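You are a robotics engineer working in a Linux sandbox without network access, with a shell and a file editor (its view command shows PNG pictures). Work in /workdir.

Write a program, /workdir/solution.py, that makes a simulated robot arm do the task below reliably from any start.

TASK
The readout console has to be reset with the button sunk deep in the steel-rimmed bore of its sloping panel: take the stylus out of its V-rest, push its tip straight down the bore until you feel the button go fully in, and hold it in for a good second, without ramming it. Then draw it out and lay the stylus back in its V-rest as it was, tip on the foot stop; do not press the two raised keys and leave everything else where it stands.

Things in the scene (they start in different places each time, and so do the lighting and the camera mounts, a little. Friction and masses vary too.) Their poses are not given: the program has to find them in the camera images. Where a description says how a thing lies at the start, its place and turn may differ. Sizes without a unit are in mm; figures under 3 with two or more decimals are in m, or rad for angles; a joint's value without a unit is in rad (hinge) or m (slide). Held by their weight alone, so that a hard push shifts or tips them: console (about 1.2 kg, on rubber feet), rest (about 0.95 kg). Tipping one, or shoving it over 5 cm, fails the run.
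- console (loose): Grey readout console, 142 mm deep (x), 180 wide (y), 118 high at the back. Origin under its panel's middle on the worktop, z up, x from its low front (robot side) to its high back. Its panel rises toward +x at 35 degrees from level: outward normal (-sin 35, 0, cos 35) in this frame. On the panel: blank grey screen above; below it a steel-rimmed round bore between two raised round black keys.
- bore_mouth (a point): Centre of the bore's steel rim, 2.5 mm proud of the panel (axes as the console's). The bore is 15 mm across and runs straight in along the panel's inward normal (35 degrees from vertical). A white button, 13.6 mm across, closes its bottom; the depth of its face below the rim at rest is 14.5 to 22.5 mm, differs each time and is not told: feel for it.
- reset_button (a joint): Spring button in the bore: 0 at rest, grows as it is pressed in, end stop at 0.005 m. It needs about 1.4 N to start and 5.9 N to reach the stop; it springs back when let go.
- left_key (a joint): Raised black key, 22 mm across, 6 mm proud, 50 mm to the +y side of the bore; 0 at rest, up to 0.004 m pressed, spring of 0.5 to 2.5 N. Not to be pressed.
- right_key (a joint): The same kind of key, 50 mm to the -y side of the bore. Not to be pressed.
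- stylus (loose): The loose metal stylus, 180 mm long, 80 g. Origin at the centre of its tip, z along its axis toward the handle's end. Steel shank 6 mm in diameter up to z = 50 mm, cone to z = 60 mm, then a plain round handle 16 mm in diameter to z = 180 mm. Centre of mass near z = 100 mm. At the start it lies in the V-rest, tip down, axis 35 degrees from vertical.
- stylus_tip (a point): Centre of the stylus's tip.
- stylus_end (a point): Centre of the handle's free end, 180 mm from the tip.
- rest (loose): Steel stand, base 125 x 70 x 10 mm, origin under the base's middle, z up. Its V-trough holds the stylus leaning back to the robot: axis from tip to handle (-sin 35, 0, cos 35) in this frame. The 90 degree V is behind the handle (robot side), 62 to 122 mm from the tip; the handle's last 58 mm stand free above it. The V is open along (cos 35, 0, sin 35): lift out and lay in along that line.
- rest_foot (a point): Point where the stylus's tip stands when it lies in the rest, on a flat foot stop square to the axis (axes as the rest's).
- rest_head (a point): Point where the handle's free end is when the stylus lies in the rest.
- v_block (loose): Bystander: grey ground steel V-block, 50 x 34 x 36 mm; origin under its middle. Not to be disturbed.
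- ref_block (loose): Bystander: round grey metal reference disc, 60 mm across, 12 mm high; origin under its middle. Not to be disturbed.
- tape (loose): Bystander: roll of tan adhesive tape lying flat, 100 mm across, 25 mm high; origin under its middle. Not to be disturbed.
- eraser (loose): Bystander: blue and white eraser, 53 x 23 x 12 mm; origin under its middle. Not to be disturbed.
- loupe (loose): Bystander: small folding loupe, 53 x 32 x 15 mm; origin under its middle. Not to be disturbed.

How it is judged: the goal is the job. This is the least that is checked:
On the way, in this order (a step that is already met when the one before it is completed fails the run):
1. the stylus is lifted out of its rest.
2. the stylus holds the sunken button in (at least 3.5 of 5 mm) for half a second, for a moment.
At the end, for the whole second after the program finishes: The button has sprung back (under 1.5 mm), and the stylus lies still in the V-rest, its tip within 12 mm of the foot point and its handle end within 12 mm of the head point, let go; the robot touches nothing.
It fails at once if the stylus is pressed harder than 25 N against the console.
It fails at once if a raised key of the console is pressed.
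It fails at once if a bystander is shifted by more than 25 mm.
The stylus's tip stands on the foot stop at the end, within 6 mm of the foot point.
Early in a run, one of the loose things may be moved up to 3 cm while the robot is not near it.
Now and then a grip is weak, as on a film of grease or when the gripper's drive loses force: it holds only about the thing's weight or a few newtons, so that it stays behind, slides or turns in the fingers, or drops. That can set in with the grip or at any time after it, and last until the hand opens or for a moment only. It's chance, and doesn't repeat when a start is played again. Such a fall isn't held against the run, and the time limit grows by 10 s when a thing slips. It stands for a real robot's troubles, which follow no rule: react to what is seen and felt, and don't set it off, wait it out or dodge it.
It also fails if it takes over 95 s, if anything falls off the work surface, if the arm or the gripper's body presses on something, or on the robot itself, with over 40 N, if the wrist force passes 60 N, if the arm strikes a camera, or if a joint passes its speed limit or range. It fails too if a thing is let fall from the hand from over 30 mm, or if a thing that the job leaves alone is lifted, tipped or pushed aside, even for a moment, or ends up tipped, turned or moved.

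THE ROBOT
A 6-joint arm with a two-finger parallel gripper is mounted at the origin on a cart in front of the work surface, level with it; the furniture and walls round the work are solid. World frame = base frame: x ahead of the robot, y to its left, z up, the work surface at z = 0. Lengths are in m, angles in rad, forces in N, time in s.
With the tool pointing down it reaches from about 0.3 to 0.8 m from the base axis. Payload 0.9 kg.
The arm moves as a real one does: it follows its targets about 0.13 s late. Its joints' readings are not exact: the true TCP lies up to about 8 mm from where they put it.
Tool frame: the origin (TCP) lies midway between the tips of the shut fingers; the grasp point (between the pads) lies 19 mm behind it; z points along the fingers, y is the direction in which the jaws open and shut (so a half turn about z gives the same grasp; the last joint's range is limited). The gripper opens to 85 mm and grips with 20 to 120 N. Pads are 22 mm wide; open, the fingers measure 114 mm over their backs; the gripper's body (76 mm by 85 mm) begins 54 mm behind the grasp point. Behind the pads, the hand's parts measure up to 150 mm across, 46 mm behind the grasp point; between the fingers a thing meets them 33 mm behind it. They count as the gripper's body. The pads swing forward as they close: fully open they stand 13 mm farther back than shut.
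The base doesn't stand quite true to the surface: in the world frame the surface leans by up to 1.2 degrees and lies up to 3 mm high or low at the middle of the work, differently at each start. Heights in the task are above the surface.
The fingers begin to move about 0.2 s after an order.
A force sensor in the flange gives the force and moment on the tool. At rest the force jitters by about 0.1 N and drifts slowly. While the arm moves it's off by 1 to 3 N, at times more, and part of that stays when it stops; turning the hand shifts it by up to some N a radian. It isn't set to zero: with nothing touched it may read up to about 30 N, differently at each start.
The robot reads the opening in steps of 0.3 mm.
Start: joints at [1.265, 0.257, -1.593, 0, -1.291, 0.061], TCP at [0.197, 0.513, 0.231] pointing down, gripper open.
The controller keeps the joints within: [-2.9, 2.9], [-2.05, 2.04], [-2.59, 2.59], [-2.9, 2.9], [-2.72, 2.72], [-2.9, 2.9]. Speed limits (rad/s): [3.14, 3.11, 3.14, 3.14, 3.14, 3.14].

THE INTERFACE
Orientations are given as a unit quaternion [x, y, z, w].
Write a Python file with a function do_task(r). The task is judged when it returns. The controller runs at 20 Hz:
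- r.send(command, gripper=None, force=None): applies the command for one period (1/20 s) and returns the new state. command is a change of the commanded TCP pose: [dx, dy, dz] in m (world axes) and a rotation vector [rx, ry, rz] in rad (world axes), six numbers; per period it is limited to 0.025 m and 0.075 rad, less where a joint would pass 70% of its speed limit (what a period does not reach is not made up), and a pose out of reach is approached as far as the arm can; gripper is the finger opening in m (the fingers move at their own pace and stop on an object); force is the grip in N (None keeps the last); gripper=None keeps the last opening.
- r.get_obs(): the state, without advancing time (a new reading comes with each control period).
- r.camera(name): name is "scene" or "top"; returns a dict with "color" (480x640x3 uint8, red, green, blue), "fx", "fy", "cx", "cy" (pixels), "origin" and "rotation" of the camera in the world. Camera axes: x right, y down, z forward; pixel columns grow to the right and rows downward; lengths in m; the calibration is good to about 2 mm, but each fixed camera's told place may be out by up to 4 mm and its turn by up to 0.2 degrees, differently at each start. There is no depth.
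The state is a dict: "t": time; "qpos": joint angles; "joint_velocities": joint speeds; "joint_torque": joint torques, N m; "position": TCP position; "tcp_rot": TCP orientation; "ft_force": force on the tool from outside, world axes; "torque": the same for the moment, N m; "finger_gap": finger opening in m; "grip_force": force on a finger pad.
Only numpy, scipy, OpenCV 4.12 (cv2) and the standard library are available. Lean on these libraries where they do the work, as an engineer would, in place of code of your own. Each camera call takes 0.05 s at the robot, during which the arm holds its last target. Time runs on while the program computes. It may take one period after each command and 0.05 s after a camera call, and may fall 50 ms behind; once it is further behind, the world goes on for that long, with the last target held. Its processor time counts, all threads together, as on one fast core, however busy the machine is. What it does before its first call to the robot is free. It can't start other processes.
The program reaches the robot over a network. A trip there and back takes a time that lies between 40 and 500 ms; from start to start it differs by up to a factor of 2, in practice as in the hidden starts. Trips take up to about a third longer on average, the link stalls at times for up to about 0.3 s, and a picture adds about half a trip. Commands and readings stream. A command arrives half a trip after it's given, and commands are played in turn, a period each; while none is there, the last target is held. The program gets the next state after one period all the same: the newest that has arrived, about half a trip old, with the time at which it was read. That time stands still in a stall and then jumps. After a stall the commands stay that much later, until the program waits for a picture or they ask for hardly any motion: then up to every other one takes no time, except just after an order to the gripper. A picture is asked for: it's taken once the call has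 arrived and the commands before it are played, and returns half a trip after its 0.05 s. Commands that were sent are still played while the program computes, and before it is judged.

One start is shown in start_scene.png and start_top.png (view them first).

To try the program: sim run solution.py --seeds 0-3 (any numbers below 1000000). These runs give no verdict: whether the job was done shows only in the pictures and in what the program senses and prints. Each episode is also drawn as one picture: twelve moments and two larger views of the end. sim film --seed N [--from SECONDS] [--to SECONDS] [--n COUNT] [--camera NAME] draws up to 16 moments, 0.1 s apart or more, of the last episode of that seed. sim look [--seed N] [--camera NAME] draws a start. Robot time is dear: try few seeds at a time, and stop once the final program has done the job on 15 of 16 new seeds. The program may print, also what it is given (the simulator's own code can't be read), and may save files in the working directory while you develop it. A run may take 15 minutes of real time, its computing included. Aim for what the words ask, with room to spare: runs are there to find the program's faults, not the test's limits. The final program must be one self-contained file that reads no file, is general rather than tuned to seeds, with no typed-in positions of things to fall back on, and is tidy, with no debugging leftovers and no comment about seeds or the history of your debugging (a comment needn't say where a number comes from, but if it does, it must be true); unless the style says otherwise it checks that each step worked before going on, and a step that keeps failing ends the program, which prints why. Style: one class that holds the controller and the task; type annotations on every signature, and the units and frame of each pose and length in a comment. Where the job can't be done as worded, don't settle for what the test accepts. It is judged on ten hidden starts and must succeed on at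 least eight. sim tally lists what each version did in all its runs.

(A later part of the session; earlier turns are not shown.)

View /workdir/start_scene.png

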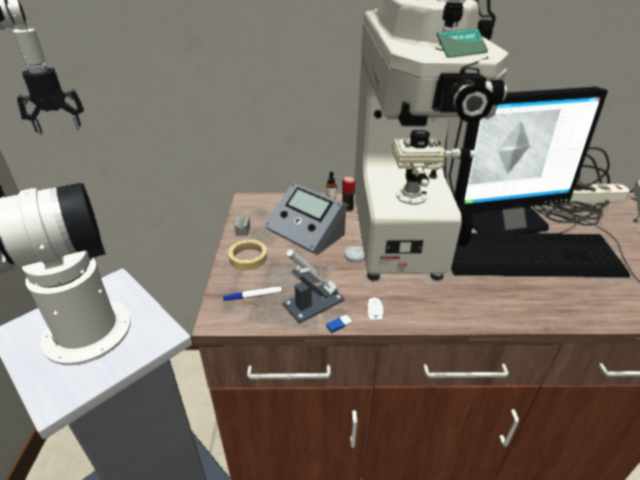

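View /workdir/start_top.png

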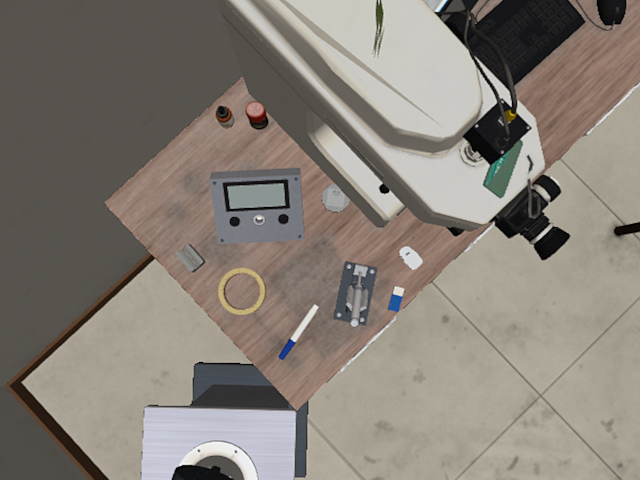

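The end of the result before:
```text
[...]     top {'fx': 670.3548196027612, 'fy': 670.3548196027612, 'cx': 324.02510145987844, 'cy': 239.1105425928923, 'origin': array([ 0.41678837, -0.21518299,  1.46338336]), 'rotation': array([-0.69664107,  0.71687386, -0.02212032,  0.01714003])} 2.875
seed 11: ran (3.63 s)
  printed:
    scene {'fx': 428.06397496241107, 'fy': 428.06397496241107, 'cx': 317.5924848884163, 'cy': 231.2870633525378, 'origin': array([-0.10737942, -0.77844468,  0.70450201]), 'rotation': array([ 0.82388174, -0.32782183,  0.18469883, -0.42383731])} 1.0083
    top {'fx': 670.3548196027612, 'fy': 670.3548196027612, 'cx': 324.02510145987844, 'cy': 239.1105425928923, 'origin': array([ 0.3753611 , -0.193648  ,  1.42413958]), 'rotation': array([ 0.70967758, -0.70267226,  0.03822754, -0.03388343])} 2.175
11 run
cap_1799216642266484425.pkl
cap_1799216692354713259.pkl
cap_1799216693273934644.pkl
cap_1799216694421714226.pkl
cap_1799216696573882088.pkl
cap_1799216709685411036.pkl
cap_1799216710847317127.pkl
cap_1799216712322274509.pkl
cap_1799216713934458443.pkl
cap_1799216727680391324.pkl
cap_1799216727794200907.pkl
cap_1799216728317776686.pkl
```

```bash
cd /workdir; cat > ren.py <<'E'
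import pickle,glob,os,numpy as np
xs=[-0.08933084,-0.0627467,-0.09602379,-0.09840823,-0.0700842,-0.08526092,-0.06222002,-0.10858905,-0.10096189,-0.08188318,-0.09335503,-0.10737942]
for f in glob.glob('data/cap_*'):
    d=pickle.load(open(f,'rb')); s=int(np.argmin(np.abs(np.array(xs)-d['scene'][0]['origin'][0]))); os.rename(f,f'data/s{s}.pkl')
E
python3 ren.py; cat > v.py <<'E'
import pickle,cv2,numpy as np
D=[pickle.load(open(f'data/s{s}.pkl','rb')) for s in range(12)]
def grid(ims,n): return np.vstack([np.hstack(ims[i:i+n]) for i in range(0,len(ims),n)])
cv2.imwrite('pics/a.png',grid([cv2.resize(d['top'][0]['color'][120:400,150:450,::-1],None,fx=1.5,fy=1.5,interpolation=cv2.INTER_CUBIC) for d in D],4))
cv2.imwrite('pics/b.png',grid([cv2.resize(d['scene'][0]['color'][160:360,200:420,::-1],None,fx=2,fy=2,interpolation=cv2.INTER_CUBIC) for d in D],4))
for d in D[:4]:
  for n in('top','scene'): print(np.std(d[n][0]['color'].astype(float)-d[n][1]['color']))
E
python3 v.py
```

View /workdir/pics/a.png

View /workdir/pics/b.png

```text
1.0040496277473128
1.160623276656474
1.0218204274161913
1.1654702943890891
1.0220032540584718
1.169414655397133
1.011210065859236
1.2521396497587922
```

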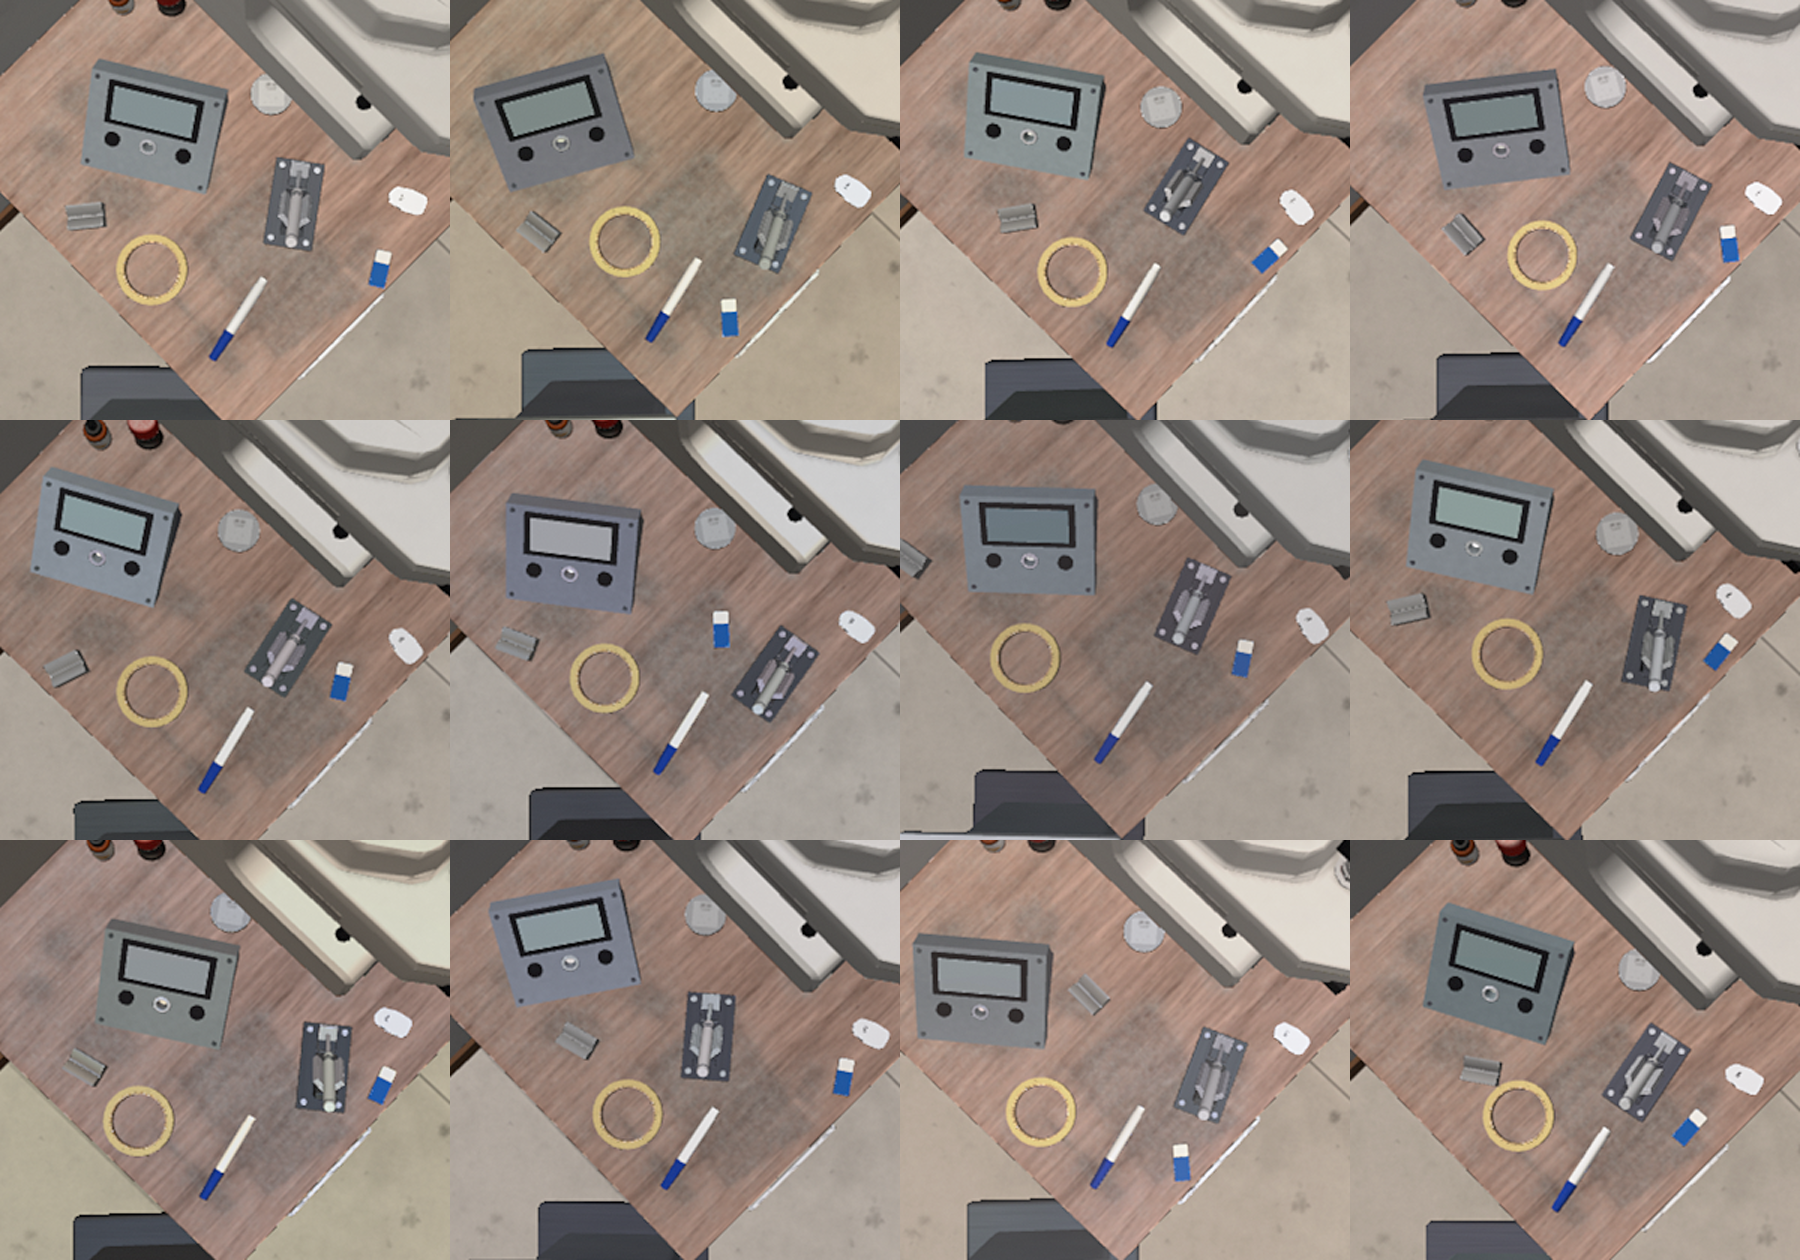

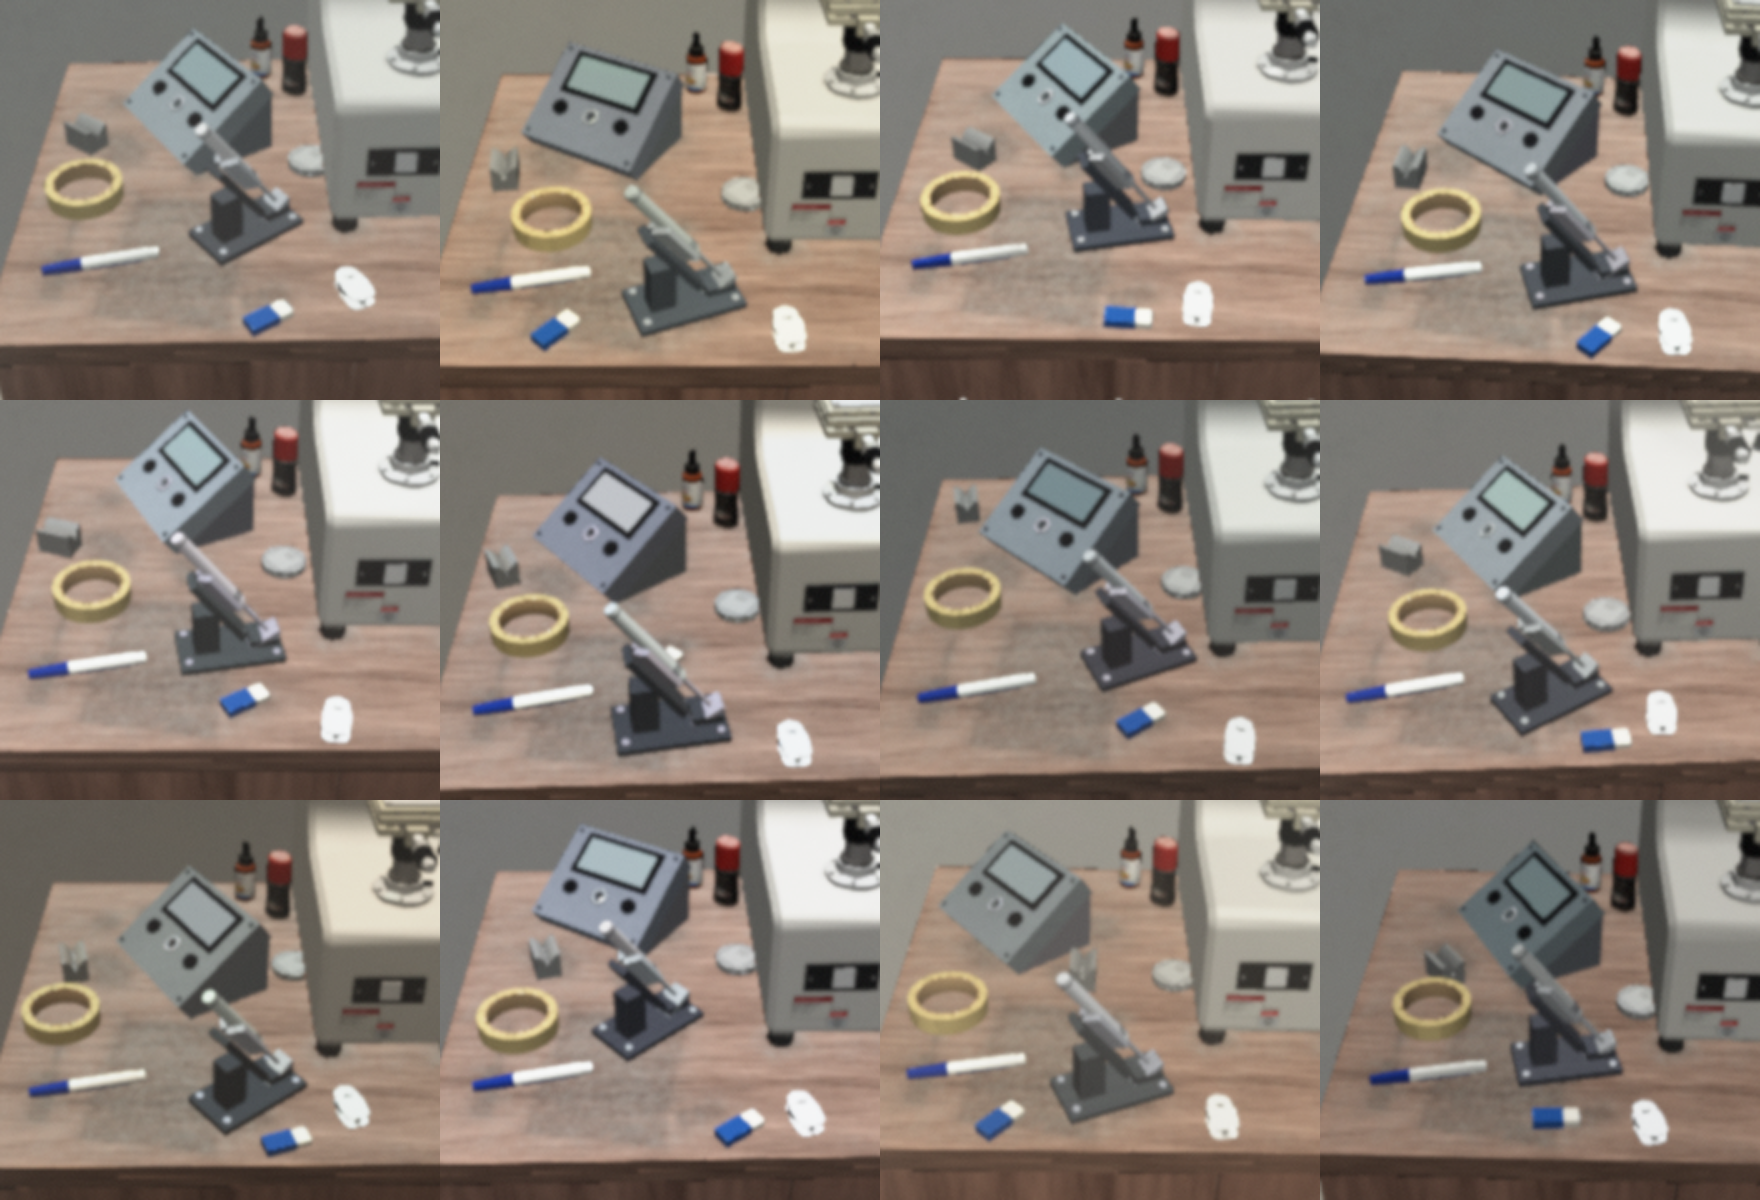

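```bash
cd /workdir; cat > v.py <<'E'
import pickle,cv2,numpy as np
D=[pickle.load(open(f'data/s{s}.pkl','rb')) for s in range(12)]
def grid(ims,n): return np.vstack([np.hstack(ims[i:i+n]) for i in range(0,len(ims),n)])
def crop(s,n,x,y,w=110,k=6):
    im=np.mean([c['color'] for c in D[s][n]],0).astype(np.uint8)
    return cv2.resize(im[y-w//2:y+w//2,x-w//2:x+w//2,::-1],None,fx=k,fy=k,interpolation=cv2.INTER_CUBIC)
cv2.imwrite('pics/a.png',grid([crop(7,'top',238,192),crop(7,'top',353,268),crop(5,'top',366,290),crop(1,'scene',283,215),crop(7,'scene',315,290),crop(5,'scene',315,295)],3))
E
python3 v.py
```

View /workdir/pics/a.png

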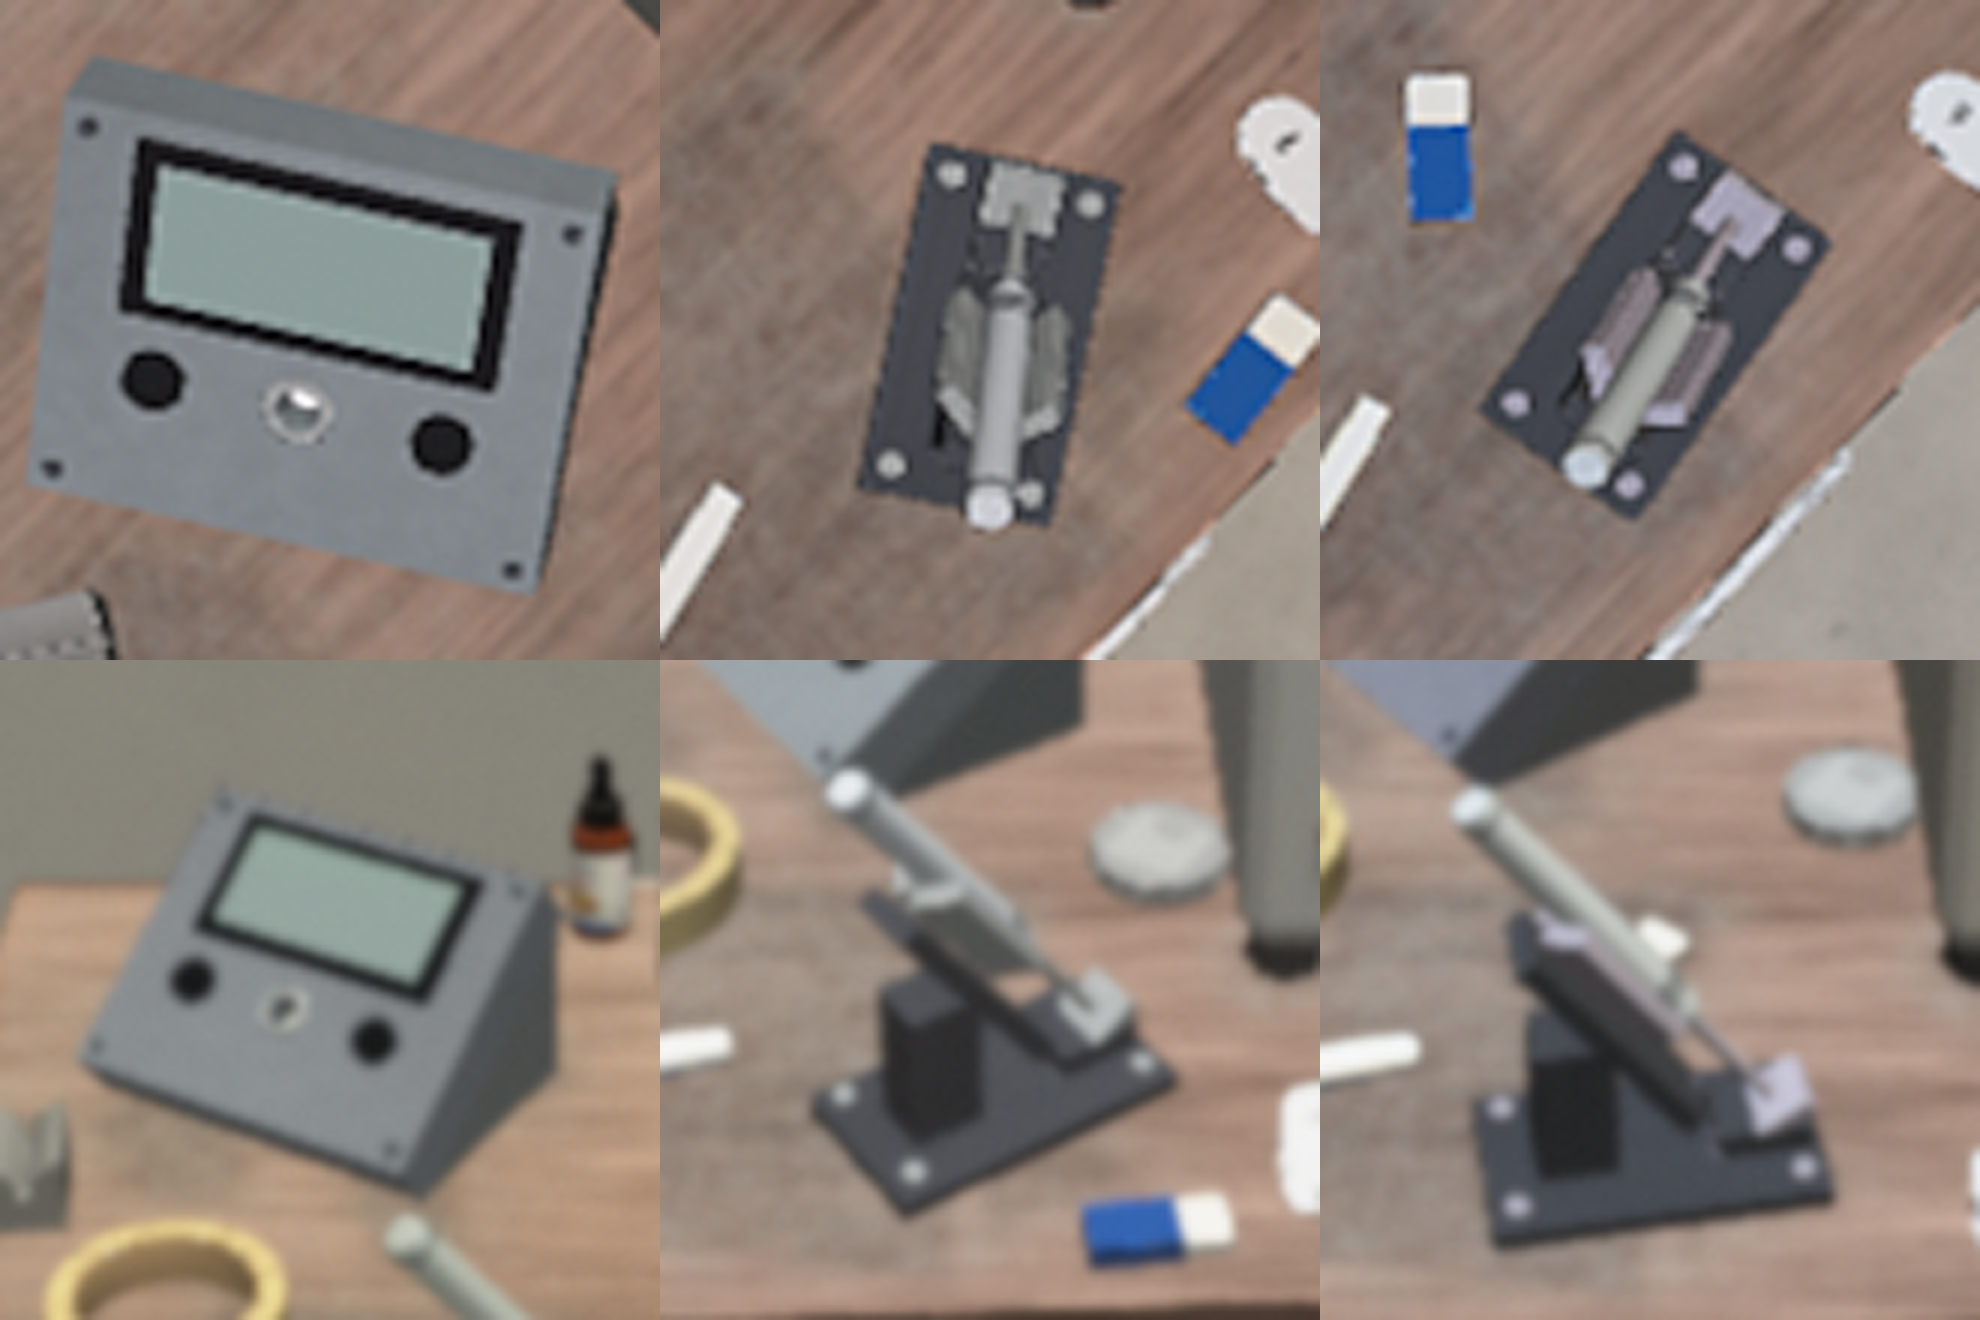

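```bash
cd /workdir; cat > lib.py <<'E'
import pickle,cv2,numpy as np
from scipy.spatial.transform import Rotation as Ro
from scipy.optimize import least_squares
def load(s): return pickle.load(open(f'data/s{s}.pkl','rb'))
def grid(ims,n):
    ims=list(ims)
    while len(ims)%n: ims.append(np.zeros_like(ims[0]))
    return np.vstack([np.hstack(ims[i:i+n]) for i in range(0,len(ims),n)])
def proj(c,P):
    q=(np.asarray(P)-c['origin'])@Ro.from_quat(c['rotation']).as_matrix()
    return np.stack([c['fx']*q[...,0]/q[...,2]+c['cx'],c['fy']*q[...,1]/q[...,2]+c['cy']],-1)
def ray(c,p): return Ro.from_quat(c['rotation']).apply([(p[0]-c['cx'])/c['fx'],(p[1]-c['cy'])/c['fy'],1])
def onz(c,p,z):
    d=ray(c,p); return c['origin']+d*(z-c['origin'][2])/d[2]
def tri(cs,ps):
    r=least_squares(lambda P:np.concatenate([proj(c,P)-p for c,p in zip(cs,ps)]),[.4,-.1,.05]); return r.x,r.fun
def samp(im,px): return cv2.remap(im,px[...,0].astype('f4'),px[...,1].astype('f4'),cv2.INTER_CUBIC)
E
cat > g.py <<'E'
from lib import *
def z(x,y,cx,cy,ox,oy): return np.array([(x-ox+.5)/6-.5+cx-55,(y-oy+.5)/6-.5+cy-55])
d=load(7);cs=[d['top'][0],d['scene'][0]]
T=lambda x,y:z(x,y,353,268,660,0);S=lambda x,y:z(x,y,315,290,660,660)
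pts={}
for n,a,b in [('end',(990,508),(848,790)),('tip',(1020,205),(1095,1010)),('sNL',(890,464),(843,1094)),('sNR',(1030,493),(913,1171)),('sFR',(1090,204),(1141,1061)),('cNR',(1050,526),(905,1205))]:
    P,f=tri(cs,[T(*a),S(*b)]);print(n,P.round(4),f.round(2));pts[n]=P
pts['sFL']=onz(cs[0],T(951,174),pts['sFR'][2])
o=(pts['sNL']+pts['sNR']+pts['sFL']+pts['sFR'])/4; x=pts['sFR']+pts['sFL']-pts['sNR']-pts['sNL'];yaw=np.arctan2(x[1],x[0]);R=Ro.from_euler('z',yaw)
print(o,np.degrees(yaw))
for n,P in pts.items(): print(n,(R.inv().apply(P-o)*1000).round(1))
# keys
ims=[];ims2=[]
for s in range(12):
    d=load(s);c=d['top'][0];g=c['color'].max(2)
    n,l,st,ce=cv2.connectedComponentsWithStats((g<60).astype('u1'))
    k=[ce[i] for i in range(n) if 50<st[i,4]<110 and st[i,2]<14 and st[i,3]<14 and 160<ce[i][0]<330 and 170<ce[i][1]<260]
    k.sort(key=lambda p:p[0]);k=k[:2]
    A,B=[onz(c,p,.058) for p in k];o=(A+B)/2;y=(A-B)/np.linalg.norm(A-B);x=np.cross(y,[0,0,1]);u=x*np.cos(.611)+np.array([0,0,np.sin(.611)]);nn=np.cross(u,y)
    print(s,o.round(3),np.degrees(np.arctan2(x[1],x[0])).round(1),np.linalg.norm(A-B).round(4))
    U,V=np.meshgrid(np.arange(120,-70,-.25),np.arange(110,-110,-.25),indexing='ij')
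    P=o-.006*nn+U[...,None]*u/1e3+V[...,None]*y/1e3
    ims.append(samp(c['color'],proj(c,P)));ims2.append(samp(d['scene'][0]['color'],proj(d['scene'][0],P)))
cv2.imwrite('pics/a.png',np.hstack([np.mean(ims,0),np.mean(ims2,0)])[...,::-1])
E
python3 g.py
```

View /workdir/pics/a.png

```text
end [ 0.3671 -0.2806  0.1721] [ 0.08 -0.09 -0.13  0.01]
tip [ 0.469  -0.3013  0.0239] [ 0.18 -0.19 -0.28  0.03]
sNL [ 0.379  -0.2543  0.0127] [-0.01  0.01  0.01 -0.  ]
sNR [ 0.3679 -0.3031  0.0121] [-0.07  0.08  0.11 -0.01]
sFR [ 0.4691 -0.3261  0.0126] [-0.08  0.08  0.12 -0.01]
cNR [ 0.3563 -0.3103  0.0082] [-0.03  0.04  0.05 -0.  ]
[ 0.42412906 -0.29026955  0.01249458] -12.854510356403864
end [-57.8  -3.3 159.6]
tip [46.2 -0.8 11.4]
sNL [-52.   25.    0.2]
sNR [-51.9 -25.   -0.4]
sFR [ 51.8 -25.    0.1]
cNR [-61.7 -34.6  -4.3]
sFL [52.2 25.   0.1]
0 [ 0.555 -0.034  0.058] -13.6 0.1012
1 [ 0.532 -0.007  0.058] 14.4 0.1004
2 [ 0.559 -0.02   0.058] -12.2 0.1009
3 [ 0.532 -0.049  0.058] 6.4 0.1005
4 [0.583 0.013 0.058] -17.8 0.1
5 [ 0.541 -0.008  0.058] -8.5 0.1009
6 [ 0.539 -0.026  0.058] -0.7 0.1006
7 [ 0.556 -0.043  0.058] -13.5 0.1009
8 [ 0.529 -0.077  0.058] -13.5 0.1007
9 [0.577 0.011 0.058] 11.3 0.1003
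10 [0.512 0.028 0.058] -6.5 0.101
11 [ 0.548 -0.035  0.058] -16.7 0.1003
[ WARN:0@4.246] global loadsave.cpp:1063 imwrite_ Unsupported depth image for selected encoder is fallbacked to CV_8U.
```

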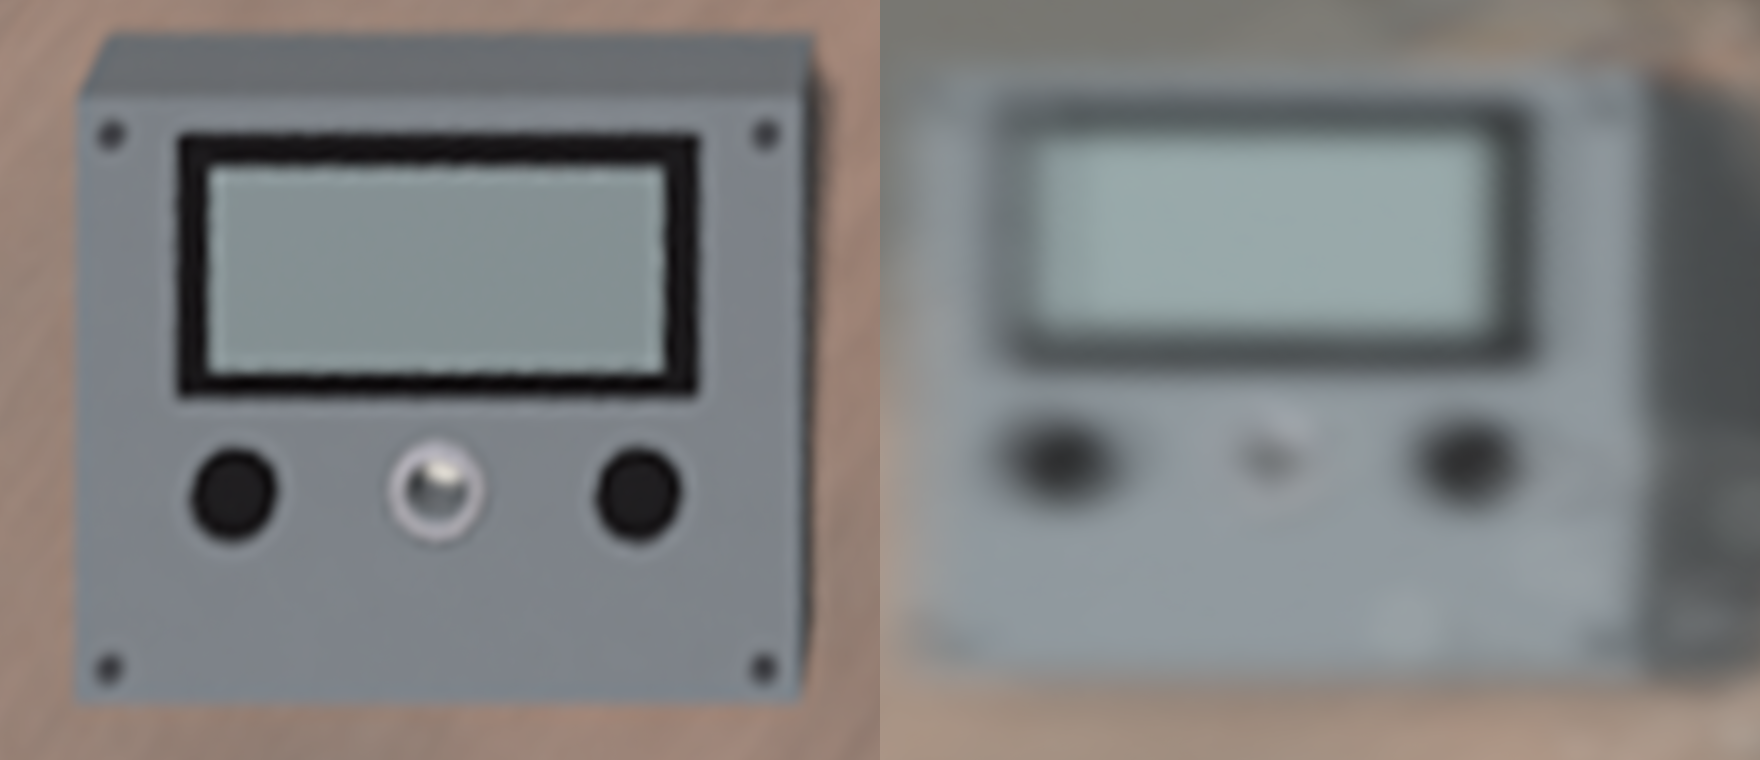

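```bash
cd /workdir; cat > fit.py <<'E'
from lib import *
import time
S35,C35=np.sin(np.radians(35)),np.cos(np.radians(35))
N=np.array([-S35,0,C35]);U=np.array([C35,0,S35]);Y=np.array([0,1.,0]);X=np.array([1.,0,0]);Z=np.array([0,0,1.])
G=dict(hb=64.,fo=64.5,f0=23.5,f1=89.,fi=57.,i0=29.5,i1=81.5,fn=-1.5,kn=.5,sx=52.,sy=25.,sz=12.,sr=4.3)
def poly(C,step=4e-3,trim=3e-3):
    out=[]
    for a,b in zip(C,np.roll(C,-1,0)):
        L=np.linalg.norm(b-a);t=(b-a)/L
        out+=[(a+t*s,t) for s in np.linspace(trim,L-trim,int(round(L/.03))*6 or 4)]
    return np.array(out)
def circ(c,r,e1,e2,n):
    return np.array([(c+r*(np.cos(a)*e1+np.sin(a)*e2),-np.sin(a)*e1+np.cos(a)*e2) for a in np.arange(n)*2*np.pi/n])
def flip(o): return o*np.array([1,-1])[None,:,None]
def console(g):
    m=np.array([0,0,g['hb']])/1e3
    rect=lambda a,b,w:m+np.array([u*U+v*Y+g['fn']*N for u,v in((a,-w),(b,-w),(b,w),(a,w))])/1e3
    return np.concatenate([poly(rect(g['f0'],g['f1'],g['fo'])),flip(poly(rect(g['i0'],g['i1'],g['fi'])))]+[circ(m+s*.05*Y+g['kn']/1e3*N,.0115,U,Y,20) for s in(-1,1)])
def rest(g,eye):
    b=poly(np.array([[-62.5,-35,10],[62.5,-35,10],[62.5,35,10],[-62.5,35,10]])/1e3)
    out=np.cross(b[:,1],Z);b[np.sum(out*(eye-b[:,0]),1)>0,0,2]=0.001
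    return np.concatenate([b]+[flip(circ(np.array([a*g['sx'],c*g['sy'],g['sz']])/1e3,g['sr']/1e3,X,Y,8)) for a in(-1,1) for c in(-1,1)])
def gray(c): return c['color'].astype('f4').mean(2)
def edges(im,c,P,T,reach):
    p=proj(c,P);t=proj(c,P+1e-3*T)-p;t/=np.linalg.norm(t,axis=1)[:,None];n=np.stack([-t[:,1],t[:,0]],1)
    s=np.arange(-reach-.5,reach+.51,.25)
    pr=samp(im,p[:,None]+s[None,:,None]*n[:,None]);g=pr[:,4:]-pr[:,:-4];s=s[2:-2]
    k=g.argmax(1);ok=(k>0)&(k<len(s)-1)&(g.max(1)>5)
    return p+s[k][:,None]*n,n,ok
def detect(c,tmpl,mask,z,res=.002):
    xs=np.arange(.2,.8,res);ys=np.arange(-.55,.3,res)
    P=np.stack([*np.meshgrid(xs,ys),np.full((len(ys),len(xs)),z)],-1)
    im=samp(gray(c),proj(c,P));best=(-1,)
    h=tmpl.shape[0]//2
    for yaw in np.arange(-60,61,4.):
        M=cv2.getRotationMatrix2D((h,h),-yaw,1)
        t=cv2.warpAffine(tmpl,M,tmpl.shape);m=cv2.warpAffine(mask,M,tmpl.shape)
        sc=np.nan_to_num(cv2.matchTemplate(im,t,cv2.TM_CCOEFF_NORMED,mask=m),posinf=0)
        _,v,_,l=cv2.minMaxLoc(sc)
        if v>best[0]: best=(v,xs[l[0]+h],ys[l[1]+h],np.radians(yaw))
    return best
def templates():
    x,y=np.meshgrid(*[np.arange(-50,51)*2.]*2);u=x/C35;y=abs(y)
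    dark=(np.hypot(u,y-50)<11.5)|((u>23.5)&(u<89)&(y<64.5)&~((u>29.5)&(u<81.5)&(y<57)))
    a=((~dark).astype('f4'),((u>-25)&(u<96)&(y<75)).astype('f4'))
    x,y=np.meshgrid(*[np.arange(-42,43)*2.]*2);x=abs(x);y=abs(y)
    dark=(x<62.5)&(y<35)&(np.hypot(x-52,y-25)>4.5)
    return a,((~dark).astype('f4'),((x<70)&(y<43)&((y>20)|(x>58))).astype('f4'))
def poses(v):
    Rt=Ro.from_rotvec([v[1],v[2],0]);c0=np.array([.48,-.15,0])
    return [((Rt*Ro.from_euler('z',w[2])).as_matrix(),c0+Rt.apply(np.array([w[0],w[1],0])-c0)+v[0]*Z) for w in(v[3:6],v[6:9])]
def cams(d,v):
    c=dict(d['scene'][0]);c['origin']=c['origin']+v[9:12];c['rotation']=(Ro.from_rotvec(v[12:15])*Ro.from_quat(c['rotation'])).as_quat()
    return [d['top'][0],c]
SIG=np.array([.005,.012,.012,1,1,1,1,1,1,.004,.004,.004,.003,.003,.003])
def pts(d,v,g):
    for ci,c in enumerate(cams(d,v)):
        for oi,(R,t) in enumerate(poses(v)):
            o=console(g) if oi==0 else rest(g,R.T@(c['origin']-t))
            yield ci,c,o
def world(d,v,O):
    cs=cams(d,v);ps=poses(v)
    return [(cs[i//2],O[i][:,0]@ps[i%2][0].T+ps[i%2][1],O[i][:,1]@ps[i%2][0].T) for i in range(4)]
def resid(d,v,O,E): return [np.sum((proj(c,P)-q)*n,1)[ok] for (c,P,T),(q,n,ok) in zip(world(d,v,O),E)]
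def fit(d,g,v=None):
    if v is None:
        a,b=templates();t0=time.process_time()
        A=detect(d['top'][0],*a,.075);B=detect(d['top'][0],*b,.01)
        print('det',np.round(A,3),np.round(B,3),round(time.process_time()-t0,2))
        v=np.zeros(15);v[3:6]=A[1:];v[6:9]=B[1:]
    ims=[gray(d['top'][0]),gray(d['scene'][0])]
    for reach in(5,4,3,2,1.5):
        O=[o for _,_,o in pts(d,v,g)]
        E=[edges(ims[i//2],c,P,T,reach) for i,(c,P,T) in enumerate(world(d,v,O))]
        r=least_squares(lambda v:np.concatenate(resid(d,v,O,E)+[v/SIG*.5]),v,loss='cauchy',f_scale=max(.5,reach/4),x_scale=np.minimum(SIG,.01),max_nfev=8);v=r.x
    return v,O,E
if __name__=='__main__':
    D=[load(s) for s in range(12)];V=[None]*12
    for it in range(5):
        F=[fit(d,G,v) for d,v in zip(D,V)];V=[f[0] for f in F]
        keys=[k for k in G if k!='kn']
        def fun(x):
            g=dict(G,**dict(zip(keys,x[:len(keys)])));out=[]
            for d,(v,O,E),dv in zip(D,F,x[len(keys):].reshape(12,15)):
                out+=resid(d,v+dv*1e-3,[o for _,_,o in pts(d,v,g)],E)+[(v+dv*1e-3)/SIG*.5]
            return np.concatenate(out)
        if it in(0,2):
            from scipy.sparse import lil_matrix
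            ns=[sum(len(x) for x in resid(d,*f))+15 for d,f in zip(D,F)];Sp=lil_matrix((sum(ns),len(keys)+180));Sp[:,:len(keys)]=1;o=0
            for i,n in enumerate(ns): Sp[o:o+n,len(keys)+15*i:len(keys)+15*i+15]=1;o+=n
            r=least_squares(fun,np.r_[[G[k] for k in keys],np.zeros(180)],loss='cauchy',f_scale=.5,jac_sparsity=Sp,max_nfev=10)
            G.update(zip(keys,r.x));print({k:round(float(v),1) for k,v in G.items()})
    ims=[]
    for d,f in zip(D,F):
        v=f[0];print((v*1000).round(1),[(len(x),round(float(np.median(abs(x))),2)) for x in resid(d,*f)])
    pickle.dump(V,open('data/V.pkl','wb'))
    # mean side and top views of the stylus in its rest
    A=[];B=[]
    for d,v in zip(D,V):
        R,t=poses(v)[1];c=cams(d,v);f=np.array([.046,0,.024])
        a,b=np.meshgrid(np.arange(200,-20,-.333)/1e3,np.arange(-25,25,.333)/1e3,indexing='ij')
        for cc,L in zip(c,(A,B)):
            e=R.T@(cc['origin']-t)-f-.1*N;w=np.cross(N,e);w/=np.linalg.norm(w)
            im=samp(cc['color'],proj(cc,(f+a[...,None]*N+b[...,None]*w)@R.T+t)).copy()
            im[::6,[51,99]]=(255,0,0);im[[60,600],::3]=(255,0,0);L.append(im)
    cv2.imwrite('pics/a.png',grid(A+B,12)[...,::-1])
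    d=D[0];c=d['top'][0]
    for p in [(107,205),(243,78)]:print(onz(load(2)['top'][0],p,0))
E
time python3 fit.py
```

View /workdir/pics/a.png

```text
det [ 0.702  0.556 -0.034 -0.209] [ 0.723  0.48  -0.238 -0.14 ] 1.91
det [ 0.646  0.534 -0.006  0.279] [ 0.72   0.418 -0.298 -0.419] 1.89
det [ 0.661  0.562 -0.018 -0.209] [ 0.756  0.486 -0.238 -0.559] 1.83
det [ 0.675  0.532 -0.05   0.14 ] [ 0.807  0.446 -0.288 -0.489] 1.8
det [ 0.696  0.584  0.012 -0.279] [ 0.75   0.454 -0.248 -0.628] 1.79
det [ 0.616  0.544 -0.008 -0.14 ] [ 0.728  0.398 -0.296 -0.628] 1.72
det [ 0.646  0.54  -0.026  0.   ] [ 0.738  0.484 -0.256 -0.349] 1.65
det [ 0.686  0.558 -0.044 -0.209] [ 0.67   0.424 -0.29  -0.209] 2.07
det [ 0.706  0.53  -0.078 -0.209] [ 0.667  0.438 -0.304 -0.14 ] 1.9
det [0.585 0.576 0.012 0.209] [ 0.786  0.48  -0.184 -0.07 ] 1.95
det [ 0.675  0.514  0.028 -0.07 ] [ 0.633  0.414 -0.294 -0.419] 1.9
det [ 0.69   0.55  -0.034 -0.279] [ 0.732  0.446 -0.252 -0.559] 1.95
{'hb': 63.8, 'fo': 64.7, 'f0': 23.5, 'f1': 89.0, 'fi': 56.5, 'i0': 30.0, 'i1': 81.4, 'fn': -0.9, 'kn': 0.5, 'sx': 52.0, 'sy': 25.0, 'sz': 12.2, 'sr': 4.5}
{'hb': 63.7, 'fo': 64.7, 'f0': 23.6, 'f1': 89.0, 'fi': 56.5, 'i0': 30.1, 'i1': 81.5, 'fn': -0.5, 'kn': 0.5, 'sx': 52.0, 'sy': 25.0, 'sz': 12.2, 'sr': 4.5}
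[ 2.600e+00  1.590e+01 -4.500e+00  5.538e+02 -3.450e+01 -2.307e+02
  4.800e+02 -2.373e+02 -1.552e+02  1.000e+00  8.000e-01 -5.000e-01
 -1.700e+00 -3.000e-01 -7.000e-01] [(184, 0.23), (103, 0.25), (184, 0.24), (86, 0.25)]
[-8.000e-01  2.200e+00  9.000e+00  5.313e+02 -7.200e+00  2.521e+02
  4.173e+02 -2.975e+02 -4.238e+02 -5.300e+00  4.400e+00  1.000e-01
  1.000e-01  6.000e-01 -1.200e+00] [(184, 0.22), (102, 0.24), (184, 0.24), (87, 0.24)]
[   0.6   14.4  -10.7  558.8  -20.1 -211.9  486.7 -238.8 -584.6    3.3
   -2.5    1.9   -1.5   -0.8   -0.6] [(184, 0.23), (104, 0.24), (184, 0.25), (81, 0.21)]
[-4.000e-01  1.100e+00 -2.640e+01  5.327e+02 -5.040e+01  1.086e+02
  4.466e+02 -2.870e+02 -4.976e+02 -4.000e-01 -2.800e+00  2.000e+00
 -5.000e-01 -6.000e-01 -8.000e-01] [(184, 0.24), (103, 0.22), (184, 0.23), (83, 0.22)]
[-3.000e-01 -4.100e+00  7.200e+00  5.824e+02  1.190e+01 -3.138e+02
  4.534e+02 -2.474e+02 -6.060e+02 -1.000e+00  4.700e+00 -2.000e+00
  1.000e-01  1.000e+00 -3.000e+00] [(184, 0.23), (102, 0.13), (184, 0.24), (82, 0.13)]
[-1.000e+00  1.600e+01 -5.400e+00  5.408e+02 -8.500e+00 -1.459e+02
  3.974e+02 -2.964e+02 -6.412e+02 -1.900e+00  1.400e+00  4.000e-01
 -8.000e-01  5.000e-01 -4.900e+00] [(184, 0.24), (103, 0.21), (184, 0.25), (80, 0.23)]
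[ 1.800e+00  3.800e+00  4.400e+00  5.380e+02 -2.680e+01 -6.700e+00
  4.845e+02 -2.565e+02 -3.847e+02 -3.700e+00 -3.100e+00 -3.000e-01
 -3.300e+00  1.300e+00 -1.800e+00] [(184, 0.24), (104, 0.22), (184, 0.25), (81, 0.22)]
[-9.000e-01  1.670e+01 -1.350e+01  5.557e+02 -4.290e+01 -2.312e+02
  4.242e+02 -2.903e+02 -2.251e+02 -1.000e+00 -2.200e+00  1.200e+00
 -4.000e+00 -2.000e-01  3.900e+00] [(184, 0.24), (102, 0.24), (184, 0.25), (83, 0.18)]
[ 1.000e-01  7.000e-01  4.700e+00  5.281e+02 -7.760e+01 -2.348e+02
  4.384e+02 -3.040e+02 -1.236e+02 -4.300e+00 -5.000e-01  1.100e+00
 -6.000e-01 -1.000e-01  4.000e-01] [(184, 0.24), (103, 0.24), (184, 0.24), (94, 0.23)]
[-2.000e+00 -1.500e+00  5.900e+00  5.765e+02  1.040e+01  1.986e+02
  4.798e+02 -1.836e+02 -7.040e+01  4.000e-01 -1.700e+00  3.000e-01
 -1.100e+00 -1.000e+00 -3.800e+00] [(184, 0.23), (103, 0.24), (184, 0.24), (87, 0.24)]
[ 4.500e+00  1.130e+01  5.900e+00  5.101e+02  2.610e+01 -1.128e+02
  4.148e+02 -2.948e+02 -3.918e+02 -2.000e+00  8.000e-01 -1.000e-01
 -9.000e-01  3.000e-01 -1.200e+00] [(184, 0.24), (102, 0.25), (184, 0.25), (78, 0.01)]
[-2.100e+00 -1.000e+01 -1.140e+01  5.481e+02 -3.590e+01 -2.940e+02
  4.460e+02 -2.513e+02 -5.827e+02 -1.200e+00 -2.000e-01  2.400e+00
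 -5.000e-01  5.000e-01 -4.000e-01] [(184, 0.23), (104, 0.22), (184, 0.25), (79, 0.24)]
[0.58842115 0.27142626 0.        ]
[ 0.86330854 -0.0340783   0.        ]

real	1m59.714s
user	1m59.047s
sys	0m1.227s
```

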